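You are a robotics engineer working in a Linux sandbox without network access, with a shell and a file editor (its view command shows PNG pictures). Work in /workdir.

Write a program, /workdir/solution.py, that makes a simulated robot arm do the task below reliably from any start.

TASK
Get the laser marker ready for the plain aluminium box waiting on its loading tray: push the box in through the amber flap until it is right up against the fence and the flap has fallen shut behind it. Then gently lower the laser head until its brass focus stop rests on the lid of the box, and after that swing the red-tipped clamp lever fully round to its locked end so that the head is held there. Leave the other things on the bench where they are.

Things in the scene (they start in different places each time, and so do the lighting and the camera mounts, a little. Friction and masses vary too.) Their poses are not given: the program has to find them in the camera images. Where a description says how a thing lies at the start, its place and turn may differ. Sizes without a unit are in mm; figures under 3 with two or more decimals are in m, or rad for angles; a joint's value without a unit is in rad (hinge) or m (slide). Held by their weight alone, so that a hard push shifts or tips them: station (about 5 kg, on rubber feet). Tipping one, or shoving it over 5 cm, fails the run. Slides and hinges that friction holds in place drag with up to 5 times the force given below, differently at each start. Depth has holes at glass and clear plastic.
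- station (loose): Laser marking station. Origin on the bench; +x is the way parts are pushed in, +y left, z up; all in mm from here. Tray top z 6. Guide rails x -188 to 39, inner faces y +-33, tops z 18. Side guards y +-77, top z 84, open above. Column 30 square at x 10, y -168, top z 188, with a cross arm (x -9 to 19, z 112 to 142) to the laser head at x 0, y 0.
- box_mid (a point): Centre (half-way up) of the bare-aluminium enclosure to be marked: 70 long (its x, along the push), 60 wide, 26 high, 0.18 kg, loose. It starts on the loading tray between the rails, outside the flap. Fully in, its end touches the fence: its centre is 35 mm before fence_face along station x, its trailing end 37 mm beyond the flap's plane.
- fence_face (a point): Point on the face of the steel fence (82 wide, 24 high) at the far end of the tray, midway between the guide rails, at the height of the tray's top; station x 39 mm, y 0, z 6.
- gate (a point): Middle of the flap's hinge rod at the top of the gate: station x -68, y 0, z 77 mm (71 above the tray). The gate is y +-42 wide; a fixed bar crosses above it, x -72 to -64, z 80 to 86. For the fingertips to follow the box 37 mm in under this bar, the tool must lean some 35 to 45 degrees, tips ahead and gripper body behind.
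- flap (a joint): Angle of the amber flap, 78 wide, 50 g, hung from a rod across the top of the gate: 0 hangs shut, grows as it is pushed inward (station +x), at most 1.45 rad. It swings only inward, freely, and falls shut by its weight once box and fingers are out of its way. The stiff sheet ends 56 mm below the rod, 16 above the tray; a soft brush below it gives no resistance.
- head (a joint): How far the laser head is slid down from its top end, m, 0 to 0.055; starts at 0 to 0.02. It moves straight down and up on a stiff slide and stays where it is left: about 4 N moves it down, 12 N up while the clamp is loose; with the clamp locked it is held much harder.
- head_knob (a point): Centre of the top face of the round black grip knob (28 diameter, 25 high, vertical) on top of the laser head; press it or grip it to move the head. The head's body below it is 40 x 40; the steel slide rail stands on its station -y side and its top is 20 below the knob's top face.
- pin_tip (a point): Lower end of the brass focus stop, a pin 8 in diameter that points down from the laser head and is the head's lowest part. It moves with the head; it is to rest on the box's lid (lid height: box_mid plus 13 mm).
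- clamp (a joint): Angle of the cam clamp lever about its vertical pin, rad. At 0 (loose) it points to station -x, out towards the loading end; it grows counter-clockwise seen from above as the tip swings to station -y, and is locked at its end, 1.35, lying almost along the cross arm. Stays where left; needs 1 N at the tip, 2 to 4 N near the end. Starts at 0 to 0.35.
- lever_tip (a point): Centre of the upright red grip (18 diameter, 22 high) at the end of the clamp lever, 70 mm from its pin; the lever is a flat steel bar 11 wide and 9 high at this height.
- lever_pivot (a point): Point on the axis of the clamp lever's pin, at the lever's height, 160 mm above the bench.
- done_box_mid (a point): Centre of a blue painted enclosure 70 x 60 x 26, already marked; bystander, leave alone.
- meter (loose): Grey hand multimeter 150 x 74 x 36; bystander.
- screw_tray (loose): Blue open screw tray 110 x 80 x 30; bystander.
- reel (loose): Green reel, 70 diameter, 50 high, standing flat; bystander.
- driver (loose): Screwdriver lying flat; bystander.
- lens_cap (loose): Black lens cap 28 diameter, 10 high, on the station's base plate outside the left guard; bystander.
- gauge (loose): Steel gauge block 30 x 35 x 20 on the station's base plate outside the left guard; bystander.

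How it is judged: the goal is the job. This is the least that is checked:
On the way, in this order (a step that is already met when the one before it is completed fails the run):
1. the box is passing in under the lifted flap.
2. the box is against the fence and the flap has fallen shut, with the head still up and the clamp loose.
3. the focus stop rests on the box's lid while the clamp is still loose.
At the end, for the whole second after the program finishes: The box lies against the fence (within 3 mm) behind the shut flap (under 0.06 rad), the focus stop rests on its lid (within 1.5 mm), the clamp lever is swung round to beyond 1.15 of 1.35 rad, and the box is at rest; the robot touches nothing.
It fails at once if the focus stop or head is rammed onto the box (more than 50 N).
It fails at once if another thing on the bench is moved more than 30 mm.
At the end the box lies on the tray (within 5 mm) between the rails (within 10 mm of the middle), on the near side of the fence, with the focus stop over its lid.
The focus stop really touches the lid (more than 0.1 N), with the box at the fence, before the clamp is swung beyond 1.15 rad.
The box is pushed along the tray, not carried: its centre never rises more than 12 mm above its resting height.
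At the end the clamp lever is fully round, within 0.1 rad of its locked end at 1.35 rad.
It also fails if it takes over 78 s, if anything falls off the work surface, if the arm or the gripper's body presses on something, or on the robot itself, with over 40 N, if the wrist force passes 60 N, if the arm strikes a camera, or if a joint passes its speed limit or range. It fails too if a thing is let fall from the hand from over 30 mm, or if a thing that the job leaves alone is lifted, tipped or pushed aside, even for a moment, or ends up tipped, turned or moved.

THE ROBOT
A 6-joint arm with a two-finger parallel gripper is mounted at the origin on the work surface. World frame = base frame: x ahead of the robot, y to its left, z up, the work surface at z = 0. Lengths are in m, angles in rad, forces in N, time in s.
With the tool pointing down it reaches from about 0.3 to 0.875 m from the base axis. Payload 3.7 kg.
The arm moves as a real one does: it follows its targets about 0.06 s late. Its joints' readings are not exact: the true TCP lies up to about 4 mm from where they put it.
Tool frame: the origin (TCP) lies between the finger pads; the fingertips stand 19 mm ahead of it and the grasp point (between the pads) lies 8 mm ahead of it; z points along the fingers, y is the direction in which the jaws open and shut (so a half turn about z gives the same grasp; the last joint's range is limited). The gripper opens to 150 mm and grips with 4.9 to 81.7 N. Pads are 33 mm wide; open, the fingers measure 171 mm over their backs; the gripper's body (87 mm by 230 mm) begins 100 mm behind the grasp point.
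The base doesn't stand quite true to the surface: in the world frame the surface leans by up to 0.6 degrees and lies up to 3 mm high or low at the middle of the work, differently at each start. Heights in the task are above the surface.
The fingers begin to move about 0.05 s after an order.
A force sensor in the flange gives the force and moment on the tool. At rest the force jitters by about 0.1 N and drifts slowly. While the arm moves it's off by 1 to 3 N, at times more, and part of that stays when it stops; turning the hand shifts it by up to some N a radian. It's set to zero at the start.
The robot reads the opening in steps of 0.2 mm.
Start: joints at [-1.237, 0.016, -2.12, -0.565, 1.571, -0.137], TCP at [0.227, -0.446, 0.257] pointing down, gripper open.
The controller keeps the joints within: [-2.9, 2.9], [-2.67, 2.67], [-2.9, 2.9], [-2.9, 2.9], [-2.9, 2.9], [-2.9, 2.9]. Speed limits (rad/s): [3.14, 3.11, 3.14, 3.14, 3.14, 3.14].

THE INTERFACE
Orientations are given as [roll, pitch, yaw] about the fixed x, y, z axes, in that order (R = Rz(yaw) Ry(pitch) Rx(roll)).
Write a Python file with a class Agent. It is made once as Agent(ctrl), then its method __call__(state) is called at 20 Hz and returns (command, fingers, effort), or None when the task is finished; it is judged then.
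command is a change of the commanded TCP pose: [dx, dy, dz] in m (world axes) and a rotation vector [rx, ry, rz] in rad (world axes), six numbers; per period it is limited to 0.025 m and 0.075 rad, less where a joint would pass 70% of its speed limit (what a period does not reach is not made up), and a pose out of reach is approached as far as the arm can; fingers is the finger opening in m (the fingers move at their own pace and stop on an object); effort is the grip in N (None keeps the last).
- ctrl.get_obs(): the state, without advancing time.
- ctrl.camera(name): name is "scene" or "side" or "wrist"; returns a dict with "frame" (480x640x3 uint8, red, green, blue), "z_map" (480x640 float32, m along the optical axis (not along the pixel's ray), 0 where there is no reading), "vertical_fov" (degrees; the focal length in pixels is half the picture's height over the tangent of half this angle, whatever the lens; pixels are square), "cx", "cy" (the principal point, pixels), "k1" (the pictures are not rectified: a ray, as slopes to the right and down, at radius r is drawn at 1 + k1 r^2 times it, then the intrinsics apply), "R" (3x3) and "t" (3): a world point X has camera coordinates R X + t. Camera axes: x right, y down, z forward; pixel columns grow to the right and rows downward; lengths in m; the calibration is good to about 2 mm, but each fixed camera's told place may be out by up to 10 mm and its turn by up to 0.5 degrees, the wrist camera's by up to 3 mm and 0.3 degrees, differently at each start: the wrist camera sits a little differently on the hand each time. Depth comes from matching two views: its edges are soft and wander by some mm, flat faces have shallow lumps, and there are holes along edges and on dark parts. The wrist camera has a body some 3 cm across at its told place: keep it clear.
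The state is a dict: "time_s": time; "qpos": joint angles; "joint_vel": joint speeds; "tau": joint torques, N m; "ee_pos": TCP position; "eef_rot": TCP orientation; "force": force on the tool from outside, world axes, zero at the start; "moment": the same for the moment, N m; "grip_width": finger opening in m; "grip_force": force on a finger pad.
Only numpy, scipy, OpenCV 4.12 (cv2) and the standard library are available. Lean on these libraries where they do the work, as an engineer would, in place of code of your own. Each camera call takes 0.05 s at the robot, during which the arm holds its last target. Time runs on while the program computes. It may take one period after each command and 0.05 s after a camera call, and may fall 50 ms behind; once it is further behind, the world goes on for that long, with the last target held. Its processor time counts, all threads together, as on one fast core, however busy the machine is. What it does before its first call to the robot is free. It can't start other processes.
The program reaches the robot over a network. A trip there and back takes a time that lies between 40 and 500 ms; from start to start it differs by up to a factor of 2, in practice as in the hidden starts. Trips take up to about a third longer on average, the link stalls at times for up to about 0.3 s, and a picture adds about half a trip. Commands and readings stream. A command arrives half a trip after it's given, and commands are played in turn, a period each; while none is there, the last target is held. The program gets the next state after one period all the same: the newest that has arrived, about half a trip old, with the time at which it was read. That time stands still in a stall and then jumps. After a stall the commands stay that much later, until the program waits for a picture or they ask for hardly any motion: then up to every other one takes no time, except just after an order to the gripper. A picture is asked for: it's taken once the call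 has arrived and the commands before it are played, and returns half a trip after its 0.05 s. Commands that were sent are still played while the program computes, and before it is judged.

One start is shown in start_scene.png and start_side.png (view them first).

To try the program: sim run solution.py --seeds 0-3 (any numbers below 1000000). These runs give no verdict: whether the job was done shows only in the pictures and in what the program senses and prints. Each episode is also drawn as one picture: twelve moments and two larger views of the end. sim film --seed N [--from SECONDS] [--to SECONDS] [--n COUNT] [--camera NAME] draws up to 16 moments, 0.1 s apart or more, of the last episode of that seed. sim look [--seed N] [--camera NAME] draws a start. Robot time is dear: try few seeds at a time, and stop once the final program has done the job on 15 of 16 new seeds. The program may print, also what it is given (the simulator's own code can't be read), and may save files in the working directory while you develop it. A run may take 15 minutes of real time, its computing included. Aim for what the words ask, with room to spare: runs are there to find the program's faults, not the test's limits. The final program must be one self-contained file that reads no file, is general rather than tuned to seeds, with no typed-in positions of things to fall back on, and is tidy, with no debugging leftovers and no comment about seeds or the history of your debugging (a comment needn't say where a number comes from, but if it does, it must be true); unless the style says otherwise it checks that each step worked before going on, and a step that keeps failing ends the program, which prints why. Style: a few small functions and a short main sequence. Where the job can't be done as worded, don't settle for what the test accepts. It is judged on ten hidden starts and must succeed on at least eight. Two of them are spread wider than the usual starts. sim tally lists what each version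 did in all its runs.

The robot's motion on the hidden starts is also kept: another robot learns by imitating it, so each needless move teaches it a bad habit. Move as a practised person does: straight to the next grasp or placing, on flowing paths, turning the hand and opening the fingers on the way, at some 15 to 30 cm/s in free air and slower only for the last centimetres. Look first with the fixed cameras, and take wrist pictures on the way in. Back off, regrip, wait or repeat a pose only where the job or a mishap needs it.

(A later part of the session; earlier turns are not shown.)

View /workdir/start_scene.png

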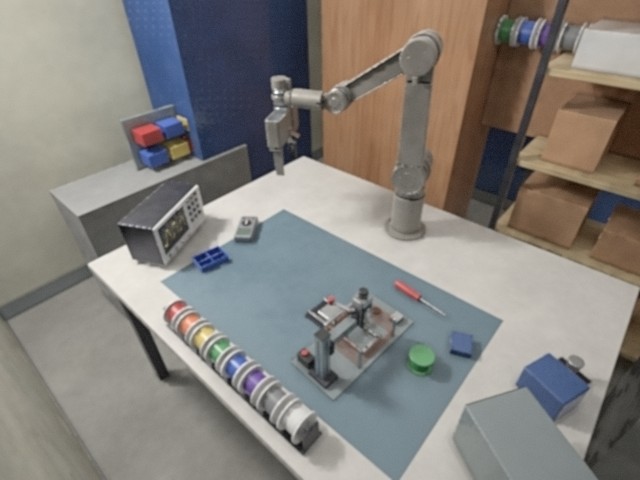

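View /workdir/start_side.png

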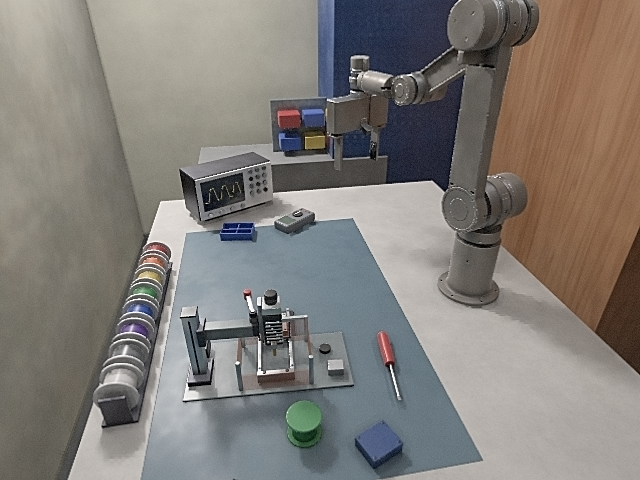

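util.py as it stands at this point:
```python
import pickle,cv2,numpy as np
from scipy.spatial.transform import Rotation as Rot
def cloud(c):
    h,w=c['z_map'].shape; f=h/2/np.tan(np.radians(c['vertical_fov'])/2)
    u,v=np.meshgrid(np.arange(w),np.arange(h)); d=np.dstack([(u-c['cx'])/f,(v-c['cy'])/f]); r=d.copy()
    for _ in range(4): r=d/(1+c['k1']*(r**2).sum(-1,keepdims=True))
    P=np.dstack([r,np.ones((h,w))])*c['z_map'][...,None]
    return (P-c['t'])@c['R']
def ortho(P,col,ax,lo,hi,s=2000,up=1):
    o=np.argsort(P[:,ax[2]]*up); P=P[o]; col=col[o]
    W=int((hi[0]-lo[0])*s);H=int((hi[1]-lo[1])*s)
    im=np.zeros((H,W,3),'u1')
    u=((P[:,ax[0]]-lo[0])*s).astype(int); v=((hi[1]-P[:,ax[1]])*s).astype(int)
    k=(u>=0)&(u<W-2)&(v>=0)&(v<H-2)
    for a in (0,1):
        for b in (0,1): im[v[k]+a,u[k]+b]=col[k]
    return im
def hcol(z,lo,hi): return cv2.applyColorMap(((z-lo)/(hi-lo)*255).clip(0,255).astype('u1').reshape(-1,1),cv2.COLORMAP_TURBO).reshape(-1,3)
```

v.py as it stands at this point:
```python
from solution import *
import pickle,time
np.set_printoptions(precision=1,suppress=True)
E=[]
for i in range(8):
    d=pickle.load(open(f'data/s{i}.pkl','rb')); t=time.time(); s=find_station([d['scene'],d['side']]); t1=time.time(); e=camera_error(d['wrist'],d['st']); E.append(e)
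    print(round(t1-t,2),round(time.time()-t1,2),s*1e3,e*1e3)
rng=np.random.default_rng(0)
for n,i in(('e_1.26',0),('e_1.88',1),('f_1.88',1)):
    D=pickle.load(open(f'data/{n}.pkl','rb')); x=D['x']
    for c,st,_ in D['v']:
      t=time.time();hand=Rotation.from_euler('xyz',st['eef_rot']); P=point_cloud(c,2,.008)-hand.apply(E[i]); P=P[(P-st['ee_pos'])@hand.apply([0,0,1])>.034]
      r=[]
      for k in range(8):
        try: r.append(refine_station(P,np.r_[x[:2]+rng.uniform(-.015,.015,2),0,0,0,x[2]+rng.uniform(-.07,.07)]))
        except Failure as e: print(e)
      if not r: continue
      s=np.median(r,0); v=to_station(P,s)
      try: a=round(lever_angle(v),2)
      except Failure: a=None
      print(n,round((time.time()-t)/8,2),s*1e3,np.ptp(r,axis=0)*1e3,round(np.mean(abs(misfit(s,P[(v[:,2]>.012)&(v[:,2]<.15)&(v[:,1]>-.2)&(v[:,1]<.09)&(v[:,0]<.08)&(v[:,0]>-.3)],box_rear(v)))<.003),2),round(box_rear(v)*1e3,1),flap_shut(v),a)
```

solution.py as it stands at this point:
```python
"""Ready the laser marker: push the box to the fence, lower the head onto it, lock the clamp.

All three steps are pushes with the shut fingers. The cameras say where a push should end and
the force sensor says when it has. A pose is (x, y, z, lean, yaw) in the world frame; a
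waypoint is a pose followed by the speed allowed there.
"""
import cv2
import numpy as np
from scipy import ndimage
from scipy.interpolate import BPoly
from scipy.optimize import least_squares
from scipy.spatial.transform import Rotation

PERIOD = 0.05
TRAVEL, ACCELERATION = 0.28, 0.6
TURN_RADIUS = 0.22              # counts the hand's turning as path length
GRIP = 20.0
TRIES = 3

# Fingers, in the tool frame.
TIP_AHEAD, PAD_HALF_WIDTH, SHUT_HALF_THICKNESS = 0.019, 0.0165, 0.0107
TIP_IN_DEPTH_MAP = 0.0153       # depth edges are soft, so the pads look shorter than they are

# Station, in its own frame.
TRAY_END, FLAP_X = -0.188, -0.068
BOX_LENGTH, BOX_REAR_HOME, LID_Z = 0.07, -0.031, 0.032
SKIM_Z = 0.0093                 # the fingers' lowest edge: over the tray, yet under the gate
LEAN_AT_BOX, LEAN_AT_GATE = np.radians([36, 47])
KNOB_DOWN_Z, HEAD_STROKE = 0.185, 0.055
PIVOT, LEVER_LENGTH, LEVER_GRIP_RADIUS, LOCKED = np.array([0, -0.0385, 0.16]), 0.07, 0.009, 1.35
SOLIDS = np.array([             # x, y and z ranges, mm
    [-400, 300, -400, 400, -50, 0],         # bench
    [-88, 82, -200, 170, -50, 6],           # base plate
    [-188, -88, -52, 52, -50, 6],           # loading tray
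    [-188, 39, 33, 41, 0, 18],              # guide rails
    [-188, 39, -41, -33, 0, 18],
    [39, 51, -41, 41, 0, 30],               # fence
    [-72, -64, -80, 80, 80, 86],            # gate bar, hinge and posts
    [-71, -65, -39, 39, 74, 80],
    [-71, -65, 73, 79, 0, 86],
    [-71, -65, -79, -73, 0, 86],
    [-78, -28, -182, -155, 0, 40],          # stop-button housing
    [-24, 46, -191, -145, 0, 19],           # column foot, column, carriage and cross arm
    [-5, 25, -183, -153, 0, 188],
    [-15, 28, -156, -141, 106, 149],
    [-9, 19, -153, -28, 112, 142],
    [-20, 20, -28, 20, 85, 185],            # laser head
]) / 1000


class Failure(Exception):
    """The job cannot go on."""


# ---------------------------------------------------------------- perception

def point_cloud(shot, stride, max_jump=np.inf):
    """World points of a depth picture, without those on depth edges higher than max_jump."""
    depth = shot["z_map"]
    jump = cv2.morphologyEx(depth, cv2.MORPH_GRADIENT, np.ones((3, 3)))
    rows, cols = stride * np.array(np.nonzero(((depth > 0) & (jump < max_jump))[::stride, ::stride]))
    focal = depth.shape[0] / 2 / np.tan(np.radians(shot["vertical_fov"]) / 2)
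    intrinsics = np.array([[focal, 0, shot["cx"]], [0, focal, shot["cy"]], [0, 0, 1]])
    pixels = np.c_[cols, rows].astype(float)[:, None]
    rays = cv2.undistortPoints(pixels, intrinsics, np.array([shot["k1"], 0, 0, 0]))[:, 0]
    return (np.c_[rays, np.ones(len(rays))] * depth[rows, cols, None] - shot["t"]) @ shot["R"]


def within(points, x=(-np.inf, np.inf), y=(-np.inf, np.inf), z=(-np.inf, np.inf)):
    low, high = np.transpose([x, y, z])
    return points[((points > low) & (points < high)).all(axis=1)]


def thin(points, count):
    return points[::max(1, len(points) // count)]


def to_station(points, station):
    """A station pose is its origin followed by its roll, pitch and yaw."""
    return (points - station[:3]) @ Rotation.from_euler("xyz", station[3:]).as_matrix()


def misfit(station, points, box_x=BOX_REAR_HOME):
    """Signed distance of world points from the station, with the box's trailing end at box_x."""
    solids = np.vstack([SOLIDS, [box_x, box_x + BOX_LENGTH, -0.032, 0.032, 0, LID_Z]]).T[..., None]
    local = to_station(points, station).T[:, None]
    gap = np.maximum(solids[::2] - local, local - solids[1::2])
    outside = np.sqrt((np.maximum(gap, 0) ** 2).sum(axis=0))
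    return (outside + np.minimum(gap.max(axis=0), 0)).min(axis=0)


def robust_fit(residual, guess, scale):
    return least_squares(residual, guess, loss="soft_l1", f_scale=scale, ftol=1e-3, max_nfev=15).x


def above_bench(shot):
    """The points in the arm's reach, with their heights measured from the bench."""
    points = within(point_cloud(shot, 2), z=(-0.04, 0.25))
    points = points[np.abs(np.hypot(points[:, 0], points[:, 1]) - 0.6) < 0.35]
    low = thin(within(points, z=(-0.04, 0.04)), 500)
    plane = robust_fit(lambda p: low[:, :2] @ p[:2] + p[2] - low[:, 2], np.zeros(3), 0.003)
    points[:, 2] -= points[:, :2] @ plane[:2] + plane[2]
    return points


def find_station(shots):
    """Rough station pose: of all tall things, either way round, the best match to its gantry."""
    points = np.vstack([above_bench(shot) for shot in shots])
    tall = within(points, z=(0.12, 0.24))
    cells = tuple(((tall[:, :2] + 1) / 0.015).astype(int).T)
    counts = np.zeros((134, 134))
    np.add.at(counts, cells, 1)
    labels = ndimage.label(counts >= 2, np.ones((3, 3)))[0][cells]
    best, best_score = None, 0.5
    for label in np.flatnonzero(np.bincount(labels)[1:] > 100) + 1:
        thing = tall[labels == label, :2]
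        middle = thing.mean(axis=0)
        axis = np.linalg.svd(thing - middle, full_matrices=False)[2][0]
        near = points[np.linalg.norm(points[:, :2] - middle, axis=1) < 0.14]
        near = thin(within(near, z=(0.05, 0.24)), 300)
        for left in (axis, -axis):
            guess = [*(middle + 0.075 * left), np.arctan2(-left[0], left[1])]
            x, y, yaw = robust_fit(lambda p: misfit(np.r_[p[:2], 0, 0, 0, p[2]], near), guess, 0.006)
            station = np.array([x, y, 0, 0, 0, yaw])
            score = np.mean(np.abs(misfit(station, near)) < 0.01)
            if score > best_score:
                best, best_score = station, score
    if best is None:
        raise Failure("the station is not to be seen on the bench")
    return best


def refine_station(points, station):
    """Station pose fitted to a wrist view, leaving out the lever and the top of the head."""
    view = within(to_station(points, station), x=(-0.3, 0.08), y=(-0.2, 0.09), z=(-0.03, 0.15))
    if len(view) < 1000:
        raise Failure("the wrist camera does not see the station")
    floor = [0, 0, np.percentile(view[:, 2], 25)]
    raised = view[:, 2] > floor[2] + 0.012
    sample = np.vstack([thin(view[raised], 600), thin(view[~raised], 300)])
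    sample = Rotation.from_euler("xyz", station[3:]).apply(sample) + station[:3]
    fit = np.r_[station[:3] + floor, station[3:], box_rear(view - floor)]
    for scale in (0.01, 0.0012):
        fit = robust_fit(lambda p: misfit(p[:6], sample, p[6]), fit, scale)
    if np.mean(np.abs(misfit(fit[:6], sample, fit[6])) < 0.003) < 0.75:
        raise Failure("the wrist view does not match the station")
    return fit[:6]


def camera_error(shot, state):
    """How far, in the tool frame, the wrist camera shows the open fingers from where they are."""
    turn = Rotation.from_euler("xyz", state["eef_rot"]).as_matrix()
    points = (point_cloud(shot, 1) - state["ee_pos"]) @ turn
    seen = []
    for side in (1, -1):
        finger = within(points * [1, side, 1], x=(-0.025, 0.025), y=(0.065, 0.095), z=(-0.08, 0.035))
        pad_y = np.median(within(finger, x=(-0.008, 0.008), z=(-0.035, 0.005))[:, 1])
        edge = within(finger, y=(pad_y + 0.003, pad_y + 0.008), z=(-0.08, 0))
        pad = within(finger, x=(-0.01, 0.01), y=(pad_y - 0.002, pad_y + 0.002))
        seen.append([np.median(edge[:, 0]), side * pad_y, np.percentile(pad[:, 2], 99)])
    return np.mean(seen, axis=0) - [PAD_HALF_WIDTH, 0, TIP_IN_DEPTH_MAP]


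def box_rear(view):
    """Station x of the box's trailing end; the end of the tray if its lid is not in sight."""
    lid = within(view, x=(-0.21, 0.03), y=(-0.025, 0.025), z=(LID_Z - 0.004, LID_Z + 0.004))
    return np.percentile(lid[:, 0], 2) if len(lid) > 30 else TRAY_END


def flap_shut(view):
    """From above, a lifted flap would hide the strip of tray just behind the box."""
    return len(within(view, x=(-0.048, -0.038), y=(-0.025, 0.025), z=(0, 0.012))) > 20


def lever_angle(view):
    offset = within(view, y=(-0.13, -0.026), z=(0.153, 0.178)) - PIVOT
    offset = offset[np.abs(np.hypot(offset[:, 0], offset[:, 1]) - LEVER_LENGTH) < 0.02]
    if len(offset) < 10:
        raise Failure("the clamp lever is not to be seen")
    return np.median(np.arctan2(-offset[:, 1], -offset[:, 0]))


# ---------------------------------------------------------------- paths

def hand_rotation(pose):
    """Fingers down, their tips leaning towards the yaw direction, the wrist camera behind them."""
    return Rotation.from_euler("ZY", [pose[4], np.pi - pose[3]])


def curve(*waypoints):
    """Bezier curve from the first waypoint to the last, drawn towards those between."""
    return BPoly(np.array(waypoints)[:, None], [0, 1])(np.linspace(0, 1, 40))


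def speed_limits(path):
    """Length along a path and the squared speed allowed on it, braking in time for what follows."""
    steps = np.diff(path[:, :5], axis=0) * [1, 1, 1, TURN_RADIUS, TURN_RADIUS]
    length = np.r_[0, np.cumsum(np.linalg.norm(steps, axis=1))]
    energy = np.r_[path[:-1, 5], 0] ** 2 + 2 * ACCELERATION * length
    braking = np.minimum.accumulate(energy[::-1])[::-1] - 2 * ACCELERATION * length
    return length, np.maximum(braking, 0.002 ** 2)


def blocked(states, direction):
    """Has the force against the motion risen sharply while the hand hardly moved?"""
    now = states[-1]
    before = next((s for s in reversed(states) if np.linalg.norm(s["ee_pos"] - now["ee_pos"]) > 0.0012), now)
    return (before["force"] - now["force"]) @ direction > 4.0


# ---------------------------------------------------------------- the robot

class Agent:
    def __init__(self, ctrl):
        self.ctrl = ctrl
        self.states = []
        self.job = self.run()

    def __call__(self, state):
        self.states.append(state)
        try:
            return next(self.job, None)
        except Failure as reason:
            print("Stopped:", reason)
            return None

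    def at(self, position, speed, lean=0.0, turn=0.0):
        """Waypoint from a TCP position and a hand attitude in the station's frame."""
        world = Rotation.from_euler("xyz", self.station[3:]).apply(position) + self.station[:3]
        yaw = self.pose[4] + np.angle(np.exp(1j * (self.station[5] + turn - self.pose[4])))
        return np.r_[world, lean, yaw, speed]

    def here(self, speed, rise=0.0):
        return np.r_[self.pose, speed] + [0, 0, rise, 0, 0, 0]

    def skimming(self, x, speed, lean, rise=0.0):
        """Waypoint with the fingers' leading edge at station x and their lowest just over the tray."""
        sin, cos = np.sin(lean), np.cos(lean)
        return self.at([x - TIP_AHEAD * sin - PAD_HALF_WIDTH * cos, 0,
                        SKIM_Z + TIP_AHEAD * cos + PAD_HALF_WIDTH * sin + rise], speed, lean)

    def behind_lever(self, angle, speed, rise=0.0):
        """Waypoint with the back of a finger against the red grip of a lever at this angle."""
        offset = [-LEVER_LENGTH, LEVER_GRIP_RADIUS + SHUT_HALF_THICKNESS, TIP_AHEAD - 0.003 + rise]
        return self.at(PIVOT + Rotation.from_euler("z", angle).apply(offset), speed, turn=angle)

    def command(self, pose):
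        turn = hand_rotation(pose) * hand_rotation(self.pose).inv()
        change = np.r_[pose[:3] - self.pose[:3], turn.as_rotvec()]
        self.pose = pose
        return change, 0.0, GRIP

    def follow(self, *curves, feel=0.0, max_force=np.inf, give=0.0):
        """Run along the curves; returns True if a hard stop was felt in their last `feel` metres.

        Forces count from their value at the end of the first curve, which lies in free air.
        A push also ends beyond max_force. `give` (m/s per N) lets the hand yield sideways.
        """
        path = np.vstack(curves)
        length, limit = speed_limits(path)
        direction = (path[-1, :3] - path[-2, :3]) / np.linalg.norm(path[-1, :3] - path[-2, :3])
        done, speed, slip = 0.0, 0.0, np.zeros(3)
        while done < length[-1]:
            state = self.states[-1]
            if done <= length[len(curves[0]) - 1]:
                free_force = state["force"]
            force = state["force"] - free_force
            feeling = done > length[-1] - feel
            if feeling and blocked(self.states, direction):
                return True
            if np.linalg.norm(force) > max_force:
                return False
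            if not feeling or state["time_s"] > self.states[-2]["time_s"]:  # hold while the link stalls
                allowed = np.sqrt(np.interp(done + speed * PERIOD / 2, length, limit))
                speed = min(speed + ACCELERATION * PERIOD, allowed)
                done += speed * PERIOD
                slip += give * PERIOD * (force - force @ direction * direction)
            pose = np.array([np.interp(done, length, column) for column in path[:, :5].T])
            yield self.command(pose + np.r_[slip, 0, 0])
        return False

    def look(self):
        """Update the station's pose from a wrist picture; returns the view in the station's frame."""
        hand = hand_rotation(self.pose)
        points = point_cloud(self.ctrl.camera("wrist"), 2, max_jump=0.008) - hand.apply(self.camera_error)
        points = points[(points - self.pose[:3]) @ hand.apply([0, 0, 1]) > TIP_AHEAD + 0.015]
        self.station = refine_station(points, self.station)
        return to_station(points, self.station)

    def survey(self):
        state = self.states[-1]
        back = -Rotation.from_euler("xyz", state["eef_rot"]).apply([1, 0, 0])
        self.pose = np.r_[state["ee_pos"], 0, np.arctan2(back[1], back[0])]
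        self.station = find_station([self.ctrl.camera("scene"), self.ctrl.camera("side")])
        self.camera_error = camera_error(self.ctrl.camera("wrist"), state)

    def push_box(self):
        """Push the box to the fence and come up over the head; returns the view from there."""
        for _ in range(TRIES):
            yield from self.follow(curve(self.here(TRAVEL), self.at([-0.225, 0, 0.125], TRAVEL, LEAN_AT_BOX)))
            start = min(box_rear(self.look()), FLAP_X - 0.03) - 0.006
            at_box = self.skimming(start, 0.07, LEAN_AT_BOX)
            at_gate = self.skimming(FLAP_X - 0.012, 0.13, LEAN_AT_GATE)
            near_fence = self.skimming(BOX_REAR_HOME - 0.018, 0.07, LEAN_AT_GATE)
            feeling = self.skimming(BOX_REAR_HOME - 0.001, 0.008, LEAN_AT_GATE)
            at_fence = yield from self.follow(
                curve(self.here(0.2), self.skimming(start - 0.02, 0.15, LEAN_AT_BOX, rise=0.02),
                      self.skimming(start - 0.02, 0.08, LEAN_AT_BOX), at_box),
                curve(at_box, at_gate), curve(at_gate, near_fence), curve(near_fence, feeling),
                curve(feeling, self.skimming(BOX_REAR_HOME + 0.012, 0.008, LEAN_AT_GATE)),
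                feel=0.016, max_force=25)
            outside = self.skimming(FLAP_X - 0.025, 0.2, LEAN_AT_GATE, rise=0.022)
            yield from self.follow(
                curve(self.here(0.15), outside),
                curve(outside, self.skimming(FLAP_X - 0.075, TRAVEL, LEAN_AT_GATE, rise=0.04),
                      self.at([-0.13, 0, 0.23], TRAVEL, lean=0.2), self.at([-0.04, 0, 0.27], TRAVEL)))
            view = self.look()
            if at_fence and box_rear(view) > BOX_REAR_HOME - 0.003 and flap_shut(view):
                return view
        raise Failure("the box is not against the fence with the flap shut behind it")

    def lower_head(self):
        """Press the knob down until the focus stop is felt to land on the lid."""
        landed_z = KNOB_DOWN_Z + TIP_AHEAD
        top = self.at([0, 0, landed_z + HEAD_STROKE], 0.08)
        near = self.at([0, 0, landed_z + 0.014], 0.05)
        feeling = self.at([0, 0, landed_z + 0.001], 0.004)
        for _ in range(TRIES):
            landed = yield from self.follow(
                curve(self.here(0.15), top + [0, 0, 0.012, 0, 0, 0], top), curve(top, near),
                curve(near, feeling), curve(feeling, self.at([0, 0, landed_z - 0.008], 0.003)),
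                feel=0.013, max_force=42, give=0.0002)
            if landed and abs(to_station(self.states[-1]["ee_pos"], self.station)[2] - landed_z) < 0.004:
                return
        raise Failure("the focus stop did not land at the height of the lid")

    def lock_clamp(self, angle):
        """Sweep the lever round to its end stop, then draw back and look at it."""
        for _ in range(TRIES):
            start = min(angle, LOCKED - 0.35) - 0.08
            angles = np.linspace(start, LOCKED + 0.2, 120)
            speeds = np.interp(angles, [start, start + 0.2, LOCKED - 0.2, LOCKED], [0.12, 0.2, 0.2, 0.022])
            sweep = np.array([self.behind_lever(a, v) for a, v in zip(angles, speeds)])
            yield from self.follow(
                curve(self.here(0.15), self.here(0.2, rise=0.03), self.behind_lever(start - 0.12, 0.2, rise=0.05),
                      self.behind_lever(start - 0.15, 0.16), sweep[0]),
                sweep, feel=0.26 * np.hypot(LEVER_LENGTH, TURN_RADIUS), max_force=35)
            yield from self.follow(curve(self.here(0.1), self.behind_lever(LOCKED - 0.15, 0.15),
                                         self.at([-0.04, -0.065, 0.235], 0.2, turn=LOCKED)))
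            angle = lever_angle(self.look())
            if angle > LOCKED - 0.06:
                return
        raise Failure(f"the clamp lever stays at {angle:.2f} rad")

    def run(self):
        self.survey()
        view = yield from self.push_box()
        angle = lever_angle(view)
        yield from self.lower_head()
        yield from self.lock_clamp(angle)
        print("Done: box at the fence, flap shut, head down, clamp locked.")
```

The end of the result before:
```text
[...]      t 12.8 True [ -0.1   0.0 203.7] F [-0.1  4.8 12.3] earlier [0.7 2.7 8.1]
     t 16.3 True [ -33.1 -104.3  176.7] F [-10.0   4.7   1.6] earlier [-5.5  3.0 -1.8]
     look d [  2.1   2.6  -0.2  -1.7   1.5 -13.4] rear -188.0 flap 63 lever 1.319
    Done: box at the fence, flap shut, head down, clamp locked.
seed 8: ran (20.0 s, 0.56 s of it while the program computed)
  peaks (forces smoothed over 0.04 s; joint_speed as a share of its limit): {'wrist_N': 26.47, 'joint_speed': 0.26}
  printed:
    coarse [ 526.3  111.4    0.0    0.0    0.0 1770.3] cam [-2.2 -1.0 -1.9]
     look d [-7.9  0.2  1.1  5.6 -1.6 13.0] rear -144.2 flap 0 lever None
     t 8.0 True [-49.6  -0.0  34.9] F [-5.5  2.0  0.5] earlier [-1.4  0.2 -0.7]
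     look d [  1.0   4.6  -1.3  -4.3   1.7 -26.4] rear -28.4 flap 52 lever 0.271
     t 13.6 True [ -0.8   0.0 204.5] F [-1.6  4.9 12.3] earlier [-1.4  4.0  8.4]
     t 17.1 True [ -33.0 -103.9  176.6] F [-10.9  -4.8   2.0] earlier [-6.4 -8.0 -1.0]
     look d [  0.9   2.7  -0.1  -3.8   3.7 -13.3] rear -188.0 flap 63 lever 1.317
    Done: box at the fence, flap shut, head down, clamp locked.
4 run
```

```bash
cd /workdir; cat > v.py <<'E'
from solution import *
import pickle,glob
from util import ortho,hcol
np.set_printoptions(precision=1,suppress=True)
ims=[];ph=[]
for f in ['data/r_601_-27.pkl','data/r_526_111.pkl']:
    L,seg,shots=pickle.load(open(f,'rb')); row=[]
    for n,c,pose,st,e in shots[3:]:
        hand=hand_rotation(pose); P=point_cloud(c,2,.008)-hand.apply(e); P=P[(P-pose[:3])@hand.apply([0,0,1])>.034]
        s=refine_station(P,st); s2=refine_station(P,s); s3=refine_station(P,s2); print(s*1e3,s2*1e3,s3*1e3)
        P=point_cloud(c,1,.008)-hand.apply(e); P=P[(P-pose[:3])@hand.apply([0,0,1])>.034]
        v=to_station(P,s3); k=(abs(v[:,0])<.3)&(abs(v[:,1])<.3); v=v[k]
        row.append(ortho(v,hcol(misfit(s3,P[k],box_rear(v)),-.004,.004),(0,1,2),(-.21,-.22),(.1,.12),2000)); ph.append(c['frame'][...,::-1])
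    ims.append(np.hstack(row))
cv2.imwrite('pics/o.png',np.vstack(ims)); cv2.imwrite('pics/e.png',np.vstack([np.hstack(ph[:3]),np.hstack(ph[3:])]))
E
python3 v.py
```

View /workdir/pics/o.png

View /workdir/pics/e.png

```text
[ 588.7  -37.1    1.8    1.    -8.3 1330. ] [ 589.1  -36.8    1.7    0.6   -7.9 1328. ] [ 588.8  -36.9    1.9    0.8   -8.7 1329. ]
[ 590.9  -33.5    0.6   -2.    -6.5 1305.1] [ 591.1  -33.5    0.6   -2.4   -7.1 1305.1] [ 591.1  -33.4    0.6   -2.1   -6.9 1304.3]
[ 593.1  -32.3    0.5   -6.1   -4.7 1292.9] [ 593.1  -31.9    0.5   -6.5   -4.6 1290.8] [ 593.1  -32.     0.4   -6.7   -4.3 1290.8]
[ 518.5  111.6    1.1    5.6   -1.6 1783.3] [ 518.5  111.6    1.1    4.9   -1.  1783.8] [ 518.6  111.5    1.     5.2   -0.8 1783.9]
[ 519.5  116.2   -0.2    1.3    0.2 1756.9] [ 519.3  116.3   -0.1    1.6   -0.5 1756.3] [ 519.5  116.4   -0.1    1.2   -0.4 1755.1]
[ 520.3  118.8   -0.3   -2.5    3.8 1743.6] [ 520.4  119.1   -0.2   -2.     3.6 1742.1] [ 520.3  119.    -0.2   -1.8    3.6 1742.3]
```

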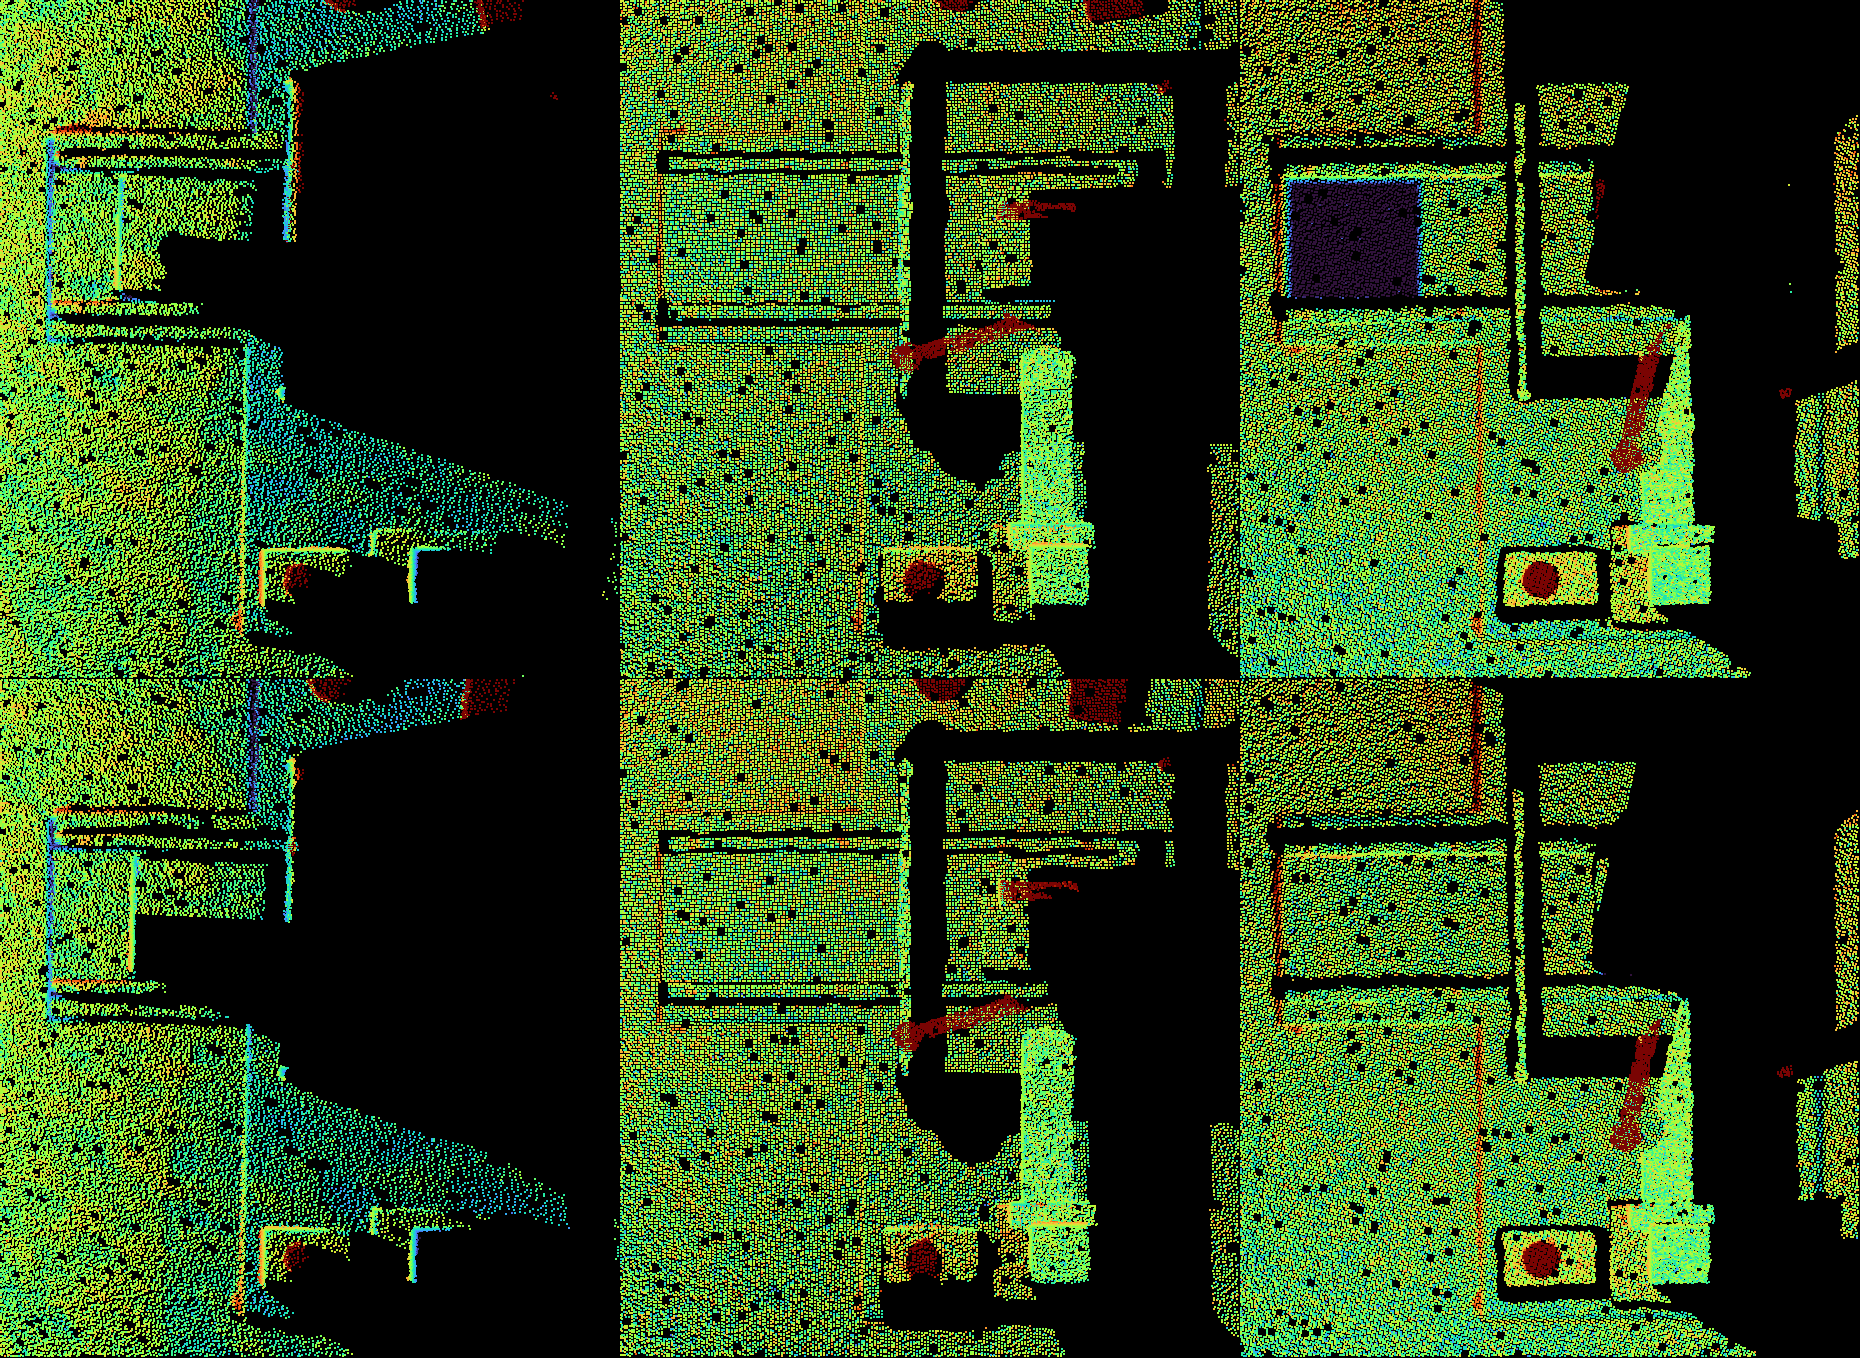

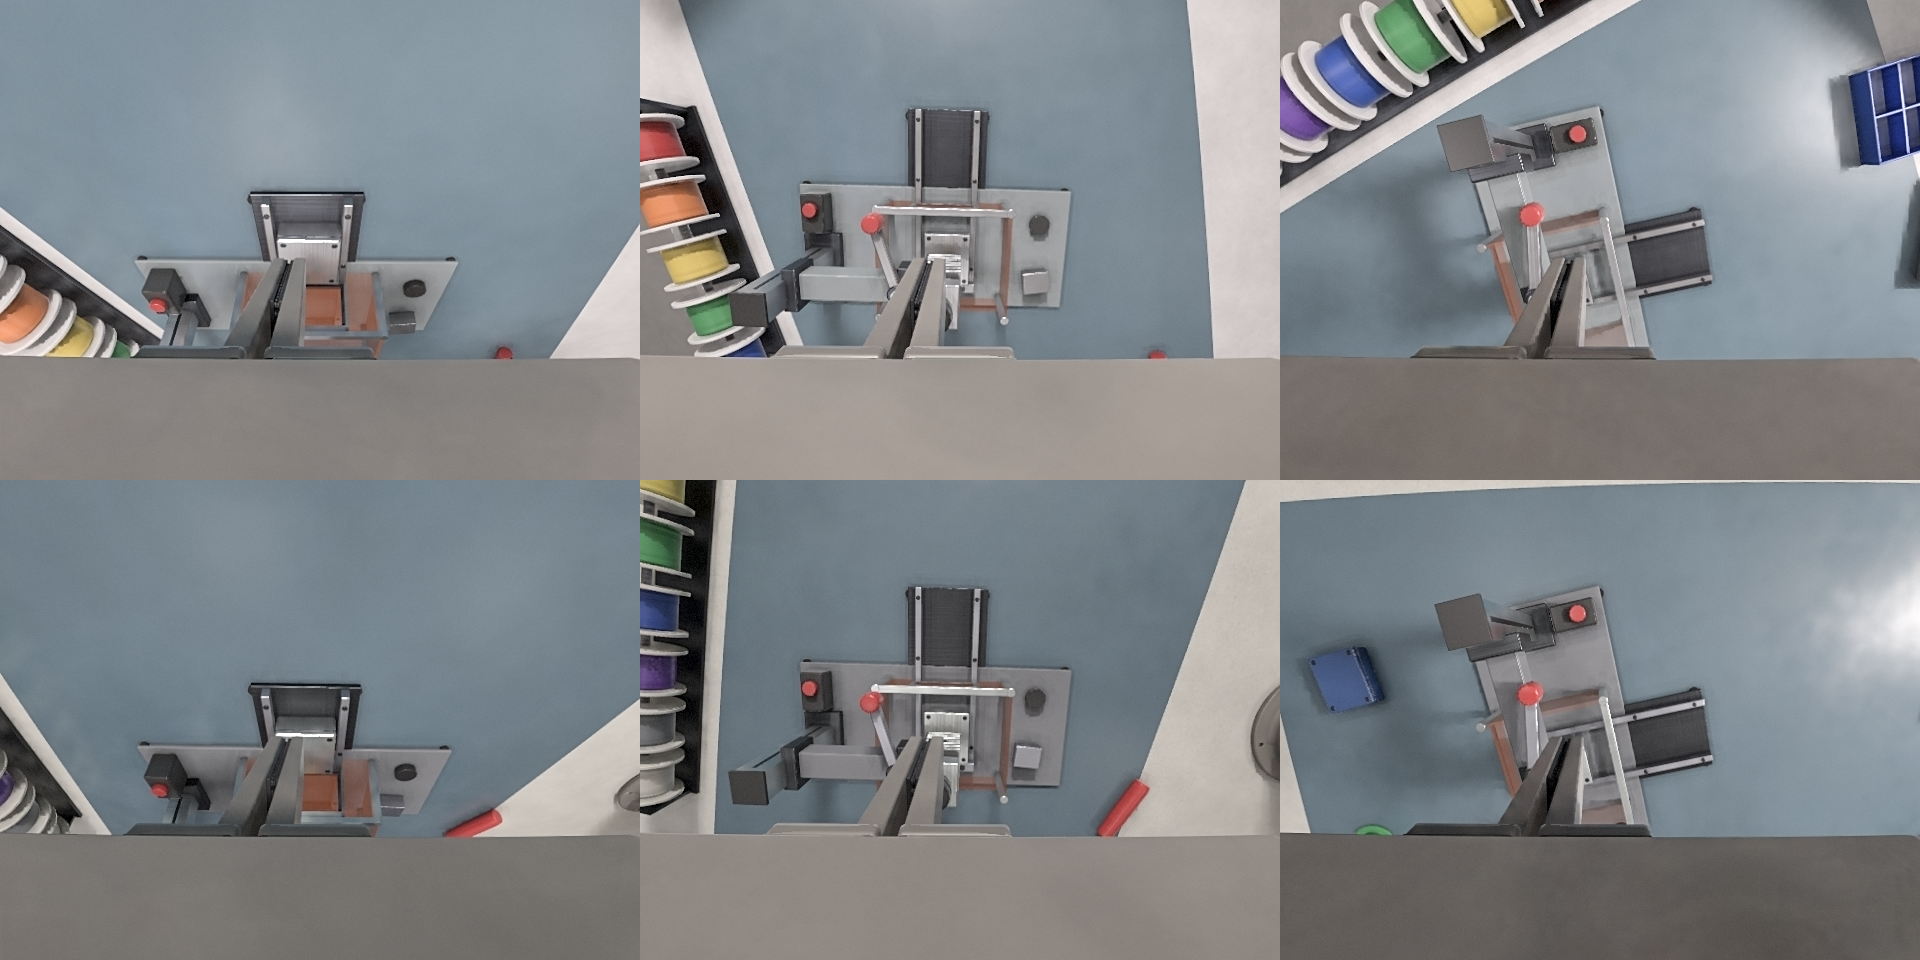

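```bash
cd /workdir; cp solution.py sol_v1.py; python3 - <<'E'
s=open('solution.py').read()
a=s.index('def misfit'); b=s.index('def robust_fit')
s=s[:a]+'''def facing(solids, eye):
    """The faces of these solids that are turned towards the eye, each as a flat solid."""
    faces = []
    for bound in range(6):
        axis, outward = bound // 2, bound % 2 * 2 - 1
        face = solids[outward * (eye[axis] - solids[:, bound]) > 0]
        face[:, bound ^ 1] = face[:, bound]
        faces.append(face)
    return np.vstack(faces)


def misfit(points, solids):
    """Distance of each point from the nearest solid."""
    bounds, points = solids.T[..., None], points.T[:, None]
    gap = points - np.clip(points, bounds[::2], bounds[1::2])
    return np.sqrt((gap ** 2).sum(axis=0).min(axis=0))


'''+s[b:]
a=s.index('def refine_station'); b=s.index('def camera_error')
s=s[:a]+'''def refine_station(points, eye, station):
    """Station pose fitted to a wrist view, leaving out the box and the moving parts above."""
    station = station + [0, 0, np.percentile(to_station(points, station)[:, 2], 25), 0, 0, 0]
    faces = facing(SOLIDS, to_station(eye, station))
    for scale in (0.004, 0.001, 0.001):
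        x, y, z = to_station(points, station).T
        box = (np.abs(y) < 0.031) & (z > 0.009) & (z < 0.04) | (np.abs(y) < 0.05) & (np.abs(z - LID_Z) < 0.01)
        usable = (np.abs(x + 0.07) < 0.15) & (np.abs(y + 0.06) < 0.15) & (z < 0.15) & ~box
        raised = usable & (z > 0.012)
        if raised.sum() < 200:
            raise Failure("the wrist camera does not see the station")
        sample = np.vstack([thin(points[raised], 450), thin(points[usable & ~raised], 250)])
        station = robust_fit(lambda p: misfit(to_station(sample, p), faces), station, scale)
    if np.mean(misfit(to_station(sample, station), faces) < 0.003) < 0.75:
        raise Failure("the wrist view does not match the station")
    return station


'''+s[b:]
s=s.replace("misfit(np.r_[p[:2], 0, 0, 0, p[2]], near)","misfit(to_station(near, np.r_[p[:2], 0, 0, 0, p[2]]), SOLIDS)").replace("np.abs(misfit(station, near)) <","misfit(to_station(near, station), SOLIDS) <")
open('sol_v2.py','w').write(s)
E
cat > v.py <<'E'
import sys,importlib; globals().update(vars(importlib.import_module(sys.argv[1])))
import pickle,glob,time
np.set_printoptions(precision=1,suppress=True)
rng=np.random.default_rng(0)
for f in sorted(glob.glob('data/r_*'))[:6]:
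    L,seg,shots=pickle.load(open(f,'rb')); t=time.time(); print(f,find_station([shots[0][1],shots[1][1]])*1e3,time.time()-t)
    for j,(n,c,pose,st,e) in enumerate(shots[3:]):
        hand=hand_rotation(pose); P=point_cloud(c,2,.008)-hand.apply(e); P=P[(P-pose[:3])@hand.apply([0,0,1])>.034]; eye=-c['t']@c['R']
        t=time.time(); s=refine_station(P,eye,st); t=time.time()-t; r=[]
        for k in range(10):
            try: r.append(refine_station(P,eye,s+np.r_[rng.uniform(-.018,.018,2),0,0,0,rng.uniform(-.05,.05)]*(1 if j==0 else .3))-s)
            except Failure as e: print(e)
        v=to_station(P,s); print('  %.2f'%t,s*1e3,np.abs(r).max(0)*1e3,round(box_rear(v)*1e3,1),lever_angle(v).round(3) if j else '')
E
OMP_NUM_THREADS=1 python3 v.py sol_v2
```

```text
data/r_526_111.pkl [ 527.   113.6    0.     0.     0.  1779.4] 0.13338804244995117
  0.11 [ 519.3  116.4    0.5    2.6    1.6 1757.2] [0.1 0.1 0.1 0.8 0.9 0.3] -148.5 
  0.08 [ 519.4  116.5   -0.3    0.1    0.1 1754. ] [0.2 0.2 0.1 1.1 0.9 1.5] -28.8 0.276
  0.07 [ 520.3  117.7   -0.4   -2.9    3.6 1749.5] [0.3 1.1 0.2 1.3 0.4 6. ] -188.0 1.33
data/r_536_159.pkl [ 536.8  160.     0.     0.     0.  1442.4] 0.14455795288085938
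  0.10 [ 532.4  157.7    2.5   -2.4   -8.1 1431. ] [ 0.3  2.2  6.   7.5 28.2 18.7] -166.9 
  0.07 [ 532.3  159.     2.4   -3.8   -7.6 1427.6] [0.1 0.2 0.1 0.5 0.6 1.6] -28.5 0.067
  0.07 [ 534.4  161.2    2.2   -5.9   -6.6 1416.1] [0.4 0.4 0.1 0.6 0.6 3.1] -188.0 1.325
data/r_553_-42.pkl [ 554.9  -39.6    0.     0.     0.  1312.1] 0.12526631355285645
  0.09 [ 548.5  -40.4    4.2   -0.5    2.1 1301.4] [0.  0.  0.1 0.5 0.3 0.1] -154.3 
  0.07 [ 550.   -38.6    3.2   -1.     4.1 1291.5] [0.2 0.2 0.1 0.5 0.9 1.3] -28.6 0.166
  0.08 [ 551.   -38.2    3.1   -0.8    4.7 1290.9] [0.3 0.4 0.1 1.  0.9 2.3] -188.0 1.316
data/r_601_-27.pkl [ 600.6  -24.8    0.     0.     0.  1305.5] 0.14168095588684082
  0.09 [ 590.8  -33.6    1.1   -0.7   -4.5 1306.1] [0.  0.  0.1 0.5 0.5 0.2] -155.2 
  0.08 [ 590.8  -33.6    0.6   -2.8   -6.5 1305.6] [0.3 0.1 0.1 0.5 0.7 1.7] -27.6 0.28
  0.09 [ 593.   -32.4    0.4   -6.3   -4.9 1293.6] [0.6 0.4 0.1 0.9 0.8 3.5] -188.0 1.334
```

```bash
cd /workdir; python3 - <<'E'
s=open('sol_v2.py').read()
def rep(a,b):
    global s
    assert s.count(a)==1,a
    s=s.replace(a,b)
rep("    station = station + [0, 0, np.percentile(to_station(points, station)[:, 2], 25), 0, 0, 0]\n",
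"""    low = within(to_station(points, station), x=(-0.3, 0.1), y=(-0.2, 0.2), z=(-0.03, 0.03))
    station = station + [0, 0, np.percentile(low[:, 2], 25), 0, 0, 0]
""")
rep('''        points = point_cloud(self.ctrl.camera("wrist"), 2, max_jump=0.008) - hand.apply(self.camera_error)
''','''        shot = self.ctrl.camera("wrist")
        points = point_cloud(shot, 2, max_jump=0.008) - hand.apply(self.camera_error)
''')
rep("refine_station(points, self.station)",'refine_station(points, -shot["t"] @ shot["R"], self.station)')
rep("BOX_LENGTH, BOX_REAR_HOME, LID_Z = 0.07, -0.031, 0.032","BOX_REAR_HOME, LID_Z = -0.031, 0.032")
rep("f_scale=scale, ftol=1e-3, max_nfev=15","f_scale=scale, ftol=1e-3, max_nfev=15")
open('sol_v2.py','w').write(s)
E
sed -i 's/range(10)/range(60 if j==0 else 5)/; s/np.abs(r).max(0)\*1e3/np.abs(r).max(0)*1e3,(np.abs(r)[:,:3].max(1)>.001).sum()/' v.py
cat >> v.py <<'E'
        if j:
            q=within(v,y=(-.13,-.026),z=(.167,.175)); q=q[np.hypot(q[:,0],q[:,1]+.0385)>.055]; print('      tip',q.mean(0)*1e3, (q.mean(0)[:2]*1e3+[15.3,68.3]) if j==2 else np.hypot(*(q.mean(0)[:2]*1e3+[0,38.5])))
E
OMP_NUM_THREADS=1 python3 v.py sol_v2
```

```text
data/r_526_111.pkl [ 527.   113.6    0.     0.     0.  1779.4] 0.17311358451843262
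the wrist view does not match the station
  0.12 [ 519.2  116.4    0.6    3.     1.6 1757. ] [0.1 0.1 0.1 0.8 0.9 0.2] 0 -148.5 
  0.08 [ 519.2  116.4   -0.2    0.2    0.2 1754.4] [0.4 0.2 0.1 0.9 0.7 1.9] 0 -28.7 0.278
      tip [-66.4 -58.6 170.8] 69.39427400425072
  0.10 [ 520.1  118.9   -0.2   -2.3    3.4 1743.6] [0.2 1.4 0.2 0.7 0.5 7. ] 1 -188.0 1.321
      tip [ -17.4 -107.9  170.6] [ -2.1 -39.6]
data/r_536_159.pkl [ 536.8  160.     0.     0.     0.  1442.4] 0.26300644874572754
  0.09 [ 532.5  157.7    2.5   -2.3   -8.2 1430.9] [0.1 0.1 0.  0.4 0.6 0.7] 0 -166.9 
  0.06 [ 532.3  159.1    2.3   -4.3   -7.4 1426.6] [0.2 0.2 0.2 1.5 0.8 1.1] 0 -28.7 0.068
      tip [-69.8 -43.1 170.3] 69.97389278897316
  0.08 [ 534.2  161.1    2.2   -5.7   -6.5 1416.2] [0.5 0.4 0.1 0.5 0.6 3.8] 0 -188.0 1.326
      tip [ -17.3 -107.9  170.4] [ -2.  -39.6]
data/r_553_-42.pkl [ 554.9  -39.6    0.     0.     0.  1312.1] 0.1208188533782959
the wrist view does not match the station
  0.09 [ 548.5  -40.4    4.1   -0.7    2.4 1301.4] [0.  0.1 0.1 0.4 0.7 0.3] 0 -154.3 
  0.08 [ 549.9  -38.5    3.2   -1.2    4.  1292.1] [0.1 0.  0.  0.7 0.2 0.9] 0 -28.6 0.168
      tip [-69.1 -50.4 170. ] 70.09250868621308
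  0.08 [ 551.8  -37.4    3.1   -1.     4.3 1285.6] [0.7 0.6 0.1 1.1 1.1 4.4] 0 -188.0 1.308
      tip [ -17.6 -106.9  170.3] [ -2.3 -38.6]
data/r_601_-27.pkl [ 600.6  -24.8    0.     0.     0.  1305.5] 0.13941216468811035
the wrist view does not match the station
  0.09 [ 590.8  -33.6    1.1   -0.3   -4.7 1305.9] [0.  0.  0.1 0.9 0.8 0.4] 0 -155.2 
  0.09 [ 590.8  -33.6    0.6   -2.8   -6.9 1305.5] [0.2 0.1 0.  0.2 0.6 1.5] 0 -27.7 0.28
      tip [-66.8 -58.3 170.3] 69.64712539455456
  0.07 [ 593.1  -32.4    0.4   -6.8   -3.8 1292.7] [0.2 0.2 0.1 0.5 0.6 1.3] 0 -188.0 1.333
      tip [ -17.1 -107.7  170.5] [ -1.8 -39.4]
```

```bash
cd /workdir; python3 - <<'E'
s=open('sol_v2.py').read()
def rep(a,b):
    global s
    assert s.count(a)==1,a
    s=s.replace(a,b)
rep("(0.004, 0.001, 0.001)","(0.008, 0.003, 0.001, 0.001)")
rep("PIVOT, LEVER_LENGTH, LEVER_GRIP_RADIUS, LOCKED = np.array([0, -0.0385, 0.16]), 0.07, 0.009, 1.35","PIVOT = np.array([-0.001, -0.039, 0.16])\nLEVER_LENGTH, LEVER_GRIP_RADIUS, LOCKED = 0.07, 0.009, 1.35")
rep("- landed_z) < 0.004","- landed_z) < 0.0025")
rep("box_rear(view) > BOX_REAR_HOME - 0.003","box_rear(view) > BOX_REAR_HOME - 0.0015")
rep("        box = (np.abs(y) < 0.031) & (z > 0.009) & (z < 0.04) | (np.abs(y) < 0.05) & (np.abs(z - LID_Z) < 0.01)\n",
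"        box = (np.abs(y) < np.where(z > 0.022, 0.05, 0.031)) & (z > 0.009) & (z < LID_Z + 0.01)\n")
rep('''        self.states = []
''','''        self.states = []
        self.pose = self.station = self.camera_error = None
''')
open('solution.py','w').write(s)
E
sed -i 's/range(60 if/range(120 if/' v.py; OMP_NUM_THREADS=1 python3 v.py solution | grep -v tip
cat solution.py dev_tail.py > dev.py; cat >> dev.py <<'E'
_f=flap_shut;_l=lever_angle; N={'f':0,'h':0}
_B=Agent
class Agent(_B):
    def follow(s,*c,**k):
        r=yield from super().follow(*c,**k)
        if k.get('max_force') in (25,42) and not N.get(k['max_force']): N[k['max_force']]=1; return False
        return r
    def lock_clamp(s,a):
        yield from super().lock_clamp(a); yield from super().lock_clamp(1.2)
E
sim run dev.py --seeds 9
```

```text
data/r_526_111.pkl [ 527.   113.6    0.     0.     0.  1779.4] 0.13106751441955566
  0.15 [ 519.2  116.5    0.6    3.5    1.2 1756.9] [0.1 0.1 0.1 0.8 0.8 0.4] 0 -148.5 
  0.09 [ 519.2  116.2   -0.2    0.8    1.1 1754.4] [0.4 0.5 0.  0.8 1.1 2.8] 0 -28.6 0.273
  0.11 [ 520.3  117.7   -0.3   -2.7    4.2 1748.9] [0.4 0.7 0.1 0.5 0.9 2.9] 0 -188.0 1.343
data/r_536_159.pkl [ 536.8  160.     0.     0.     0.  1442.4] 0.1380138397216797
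  0.12 [ 532.4  157.7    2.5   -2.4   -8.1 1431. ] [0.1 0.1 0.1 0.5 0.8 0.5] 0 -166.9 
  0.10 [ 532.3  159.2    2.4   -3.7   -8.2 1426.5] [0.1 0.3 0.  0.5 0.9 1.2] 0 -28.7 0.062
  0.11 [ 534.   160.8    2.2   -5.7   -6.9 1419. ] [0.6 0.6 0.1 0.6 0.6 4.6] 0 -188.0 1.342
data/r_553_-42.pkl [ 554.9  -39.6    0.     0.     0.  1312.1] 0.12152695655822754
  0.14 [ 548.5  -40.4    4.1   -1.     2.5 1301.3] [0.  0.1 0.1 0.6 0.7 0.4] 0 -154.3 
  0.10 [ 549.8  -38.5    3.2   -1.7    4.1 1291.8] [0.  0.1 0.1 0.6 0.7 0.5] 0 -28.6 0.167
  0.11 [ 550.8  -38.2    3.2    0.2    5.6 1290.9] [0.5 0.3 0.1 0.9 0.7 2. ] 0 -188.0 1.328
data/r_601_-27.pkl [ 600.6  -24.8    0.     0.     0.  1305.5] 0.1421065330505371
the wrist view does not match the station
the wrist view does not match the station
  0.13 [ 590.8  -33.6    1.1   -0.5   -4.4 1306. ] [0.1 0.1 0.1 0.8 0.7 0.5] 0 -155.1 
  0.10 [ 591.   -33.5    0.6   -2.8   -6.6 1304.3] [0.2 0.1 0.1 0.6 0.6 1.2] 0 -27.8 0.276
  0.10 [ 593.3  -32.     0.4   -6.6   -4.3 1290.7] [0.2 0.5 0.1 0.6 1.2 2.4] 0 -188.0 1.343
seed 9: ran (33.11 s, 0.73 s of it while the program computed)
  peaks (forces smoothed over 0.04 s; joint_speed as a share of its limit): {'wrist_N': 20.84, 'joint_speed': 0.27}
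  printed:
    coarse [ 483.9  116.6    0.0    0.0    0.0 1754.5] cam [-1.2  1.1 -1.9]
     look d [ -6.3 -10.3  -1.0   4.5   6.8  -3.3] rear -152.7 flap 0 lever None
     t 6.9 True [-53.7  -0.1  34.6] F [-7.7  2.1  1.4] earlier [-1.4 -0.1  1.2]
     look d [ 0.9  0.1 -0.0 -1.7  0.4 -0.9] rear -28.5 flap 59 lever 0.039
     look d [-0.8 -0.5 -0.5  1.3  2.3  3.6] rear -188.0 flap 0 lever None
     t 14.8 True [-53.8  -0.2  34.6] F [-5.6  1.8  0.3] earlier [-0.2  0.8 -0.4]
     look d [ 0.5  0.9  0.5 -1.5 -3.7 -5.8] rear -28.6 flap 57 lever 0.047
     t 19.8 True [ -0.0  -0.0 204.1] F [ 0.4  5.3 12.4] earlier [0.3 4.1 8.9]
     t 22.5 True [ -0.2  -0.0 204.0] F [-0.1  3.9  5.8] earlier [-0.5 -0.1 -0.3]
     t 26.8 True [ -33.3 -107.1  177.5] F [-4.0 -2.6 -0.9] earlier [-0.3 -4.8 -1.7]
     look d [  2.3   3.5  -0.2  -4.8  -0.5 -11.9] rear -188.0 flap 70 lever 1.335
     t 30.6 True [ -35.0 -103.6  176.3] F [-3.2  2.4  2.2] earlier [ 0.4 -0.5 -0.0]
     look d [-0.1  0.1 -0.1 -0.9 -0.2 -0.5] rear -188.0 flap 70 lever 1.323
    Done: box at the fence, flap shut, head down, clamp locked.
seed 9 drawn, picture: /workdir/pics/film_21_9.png
1 run
```

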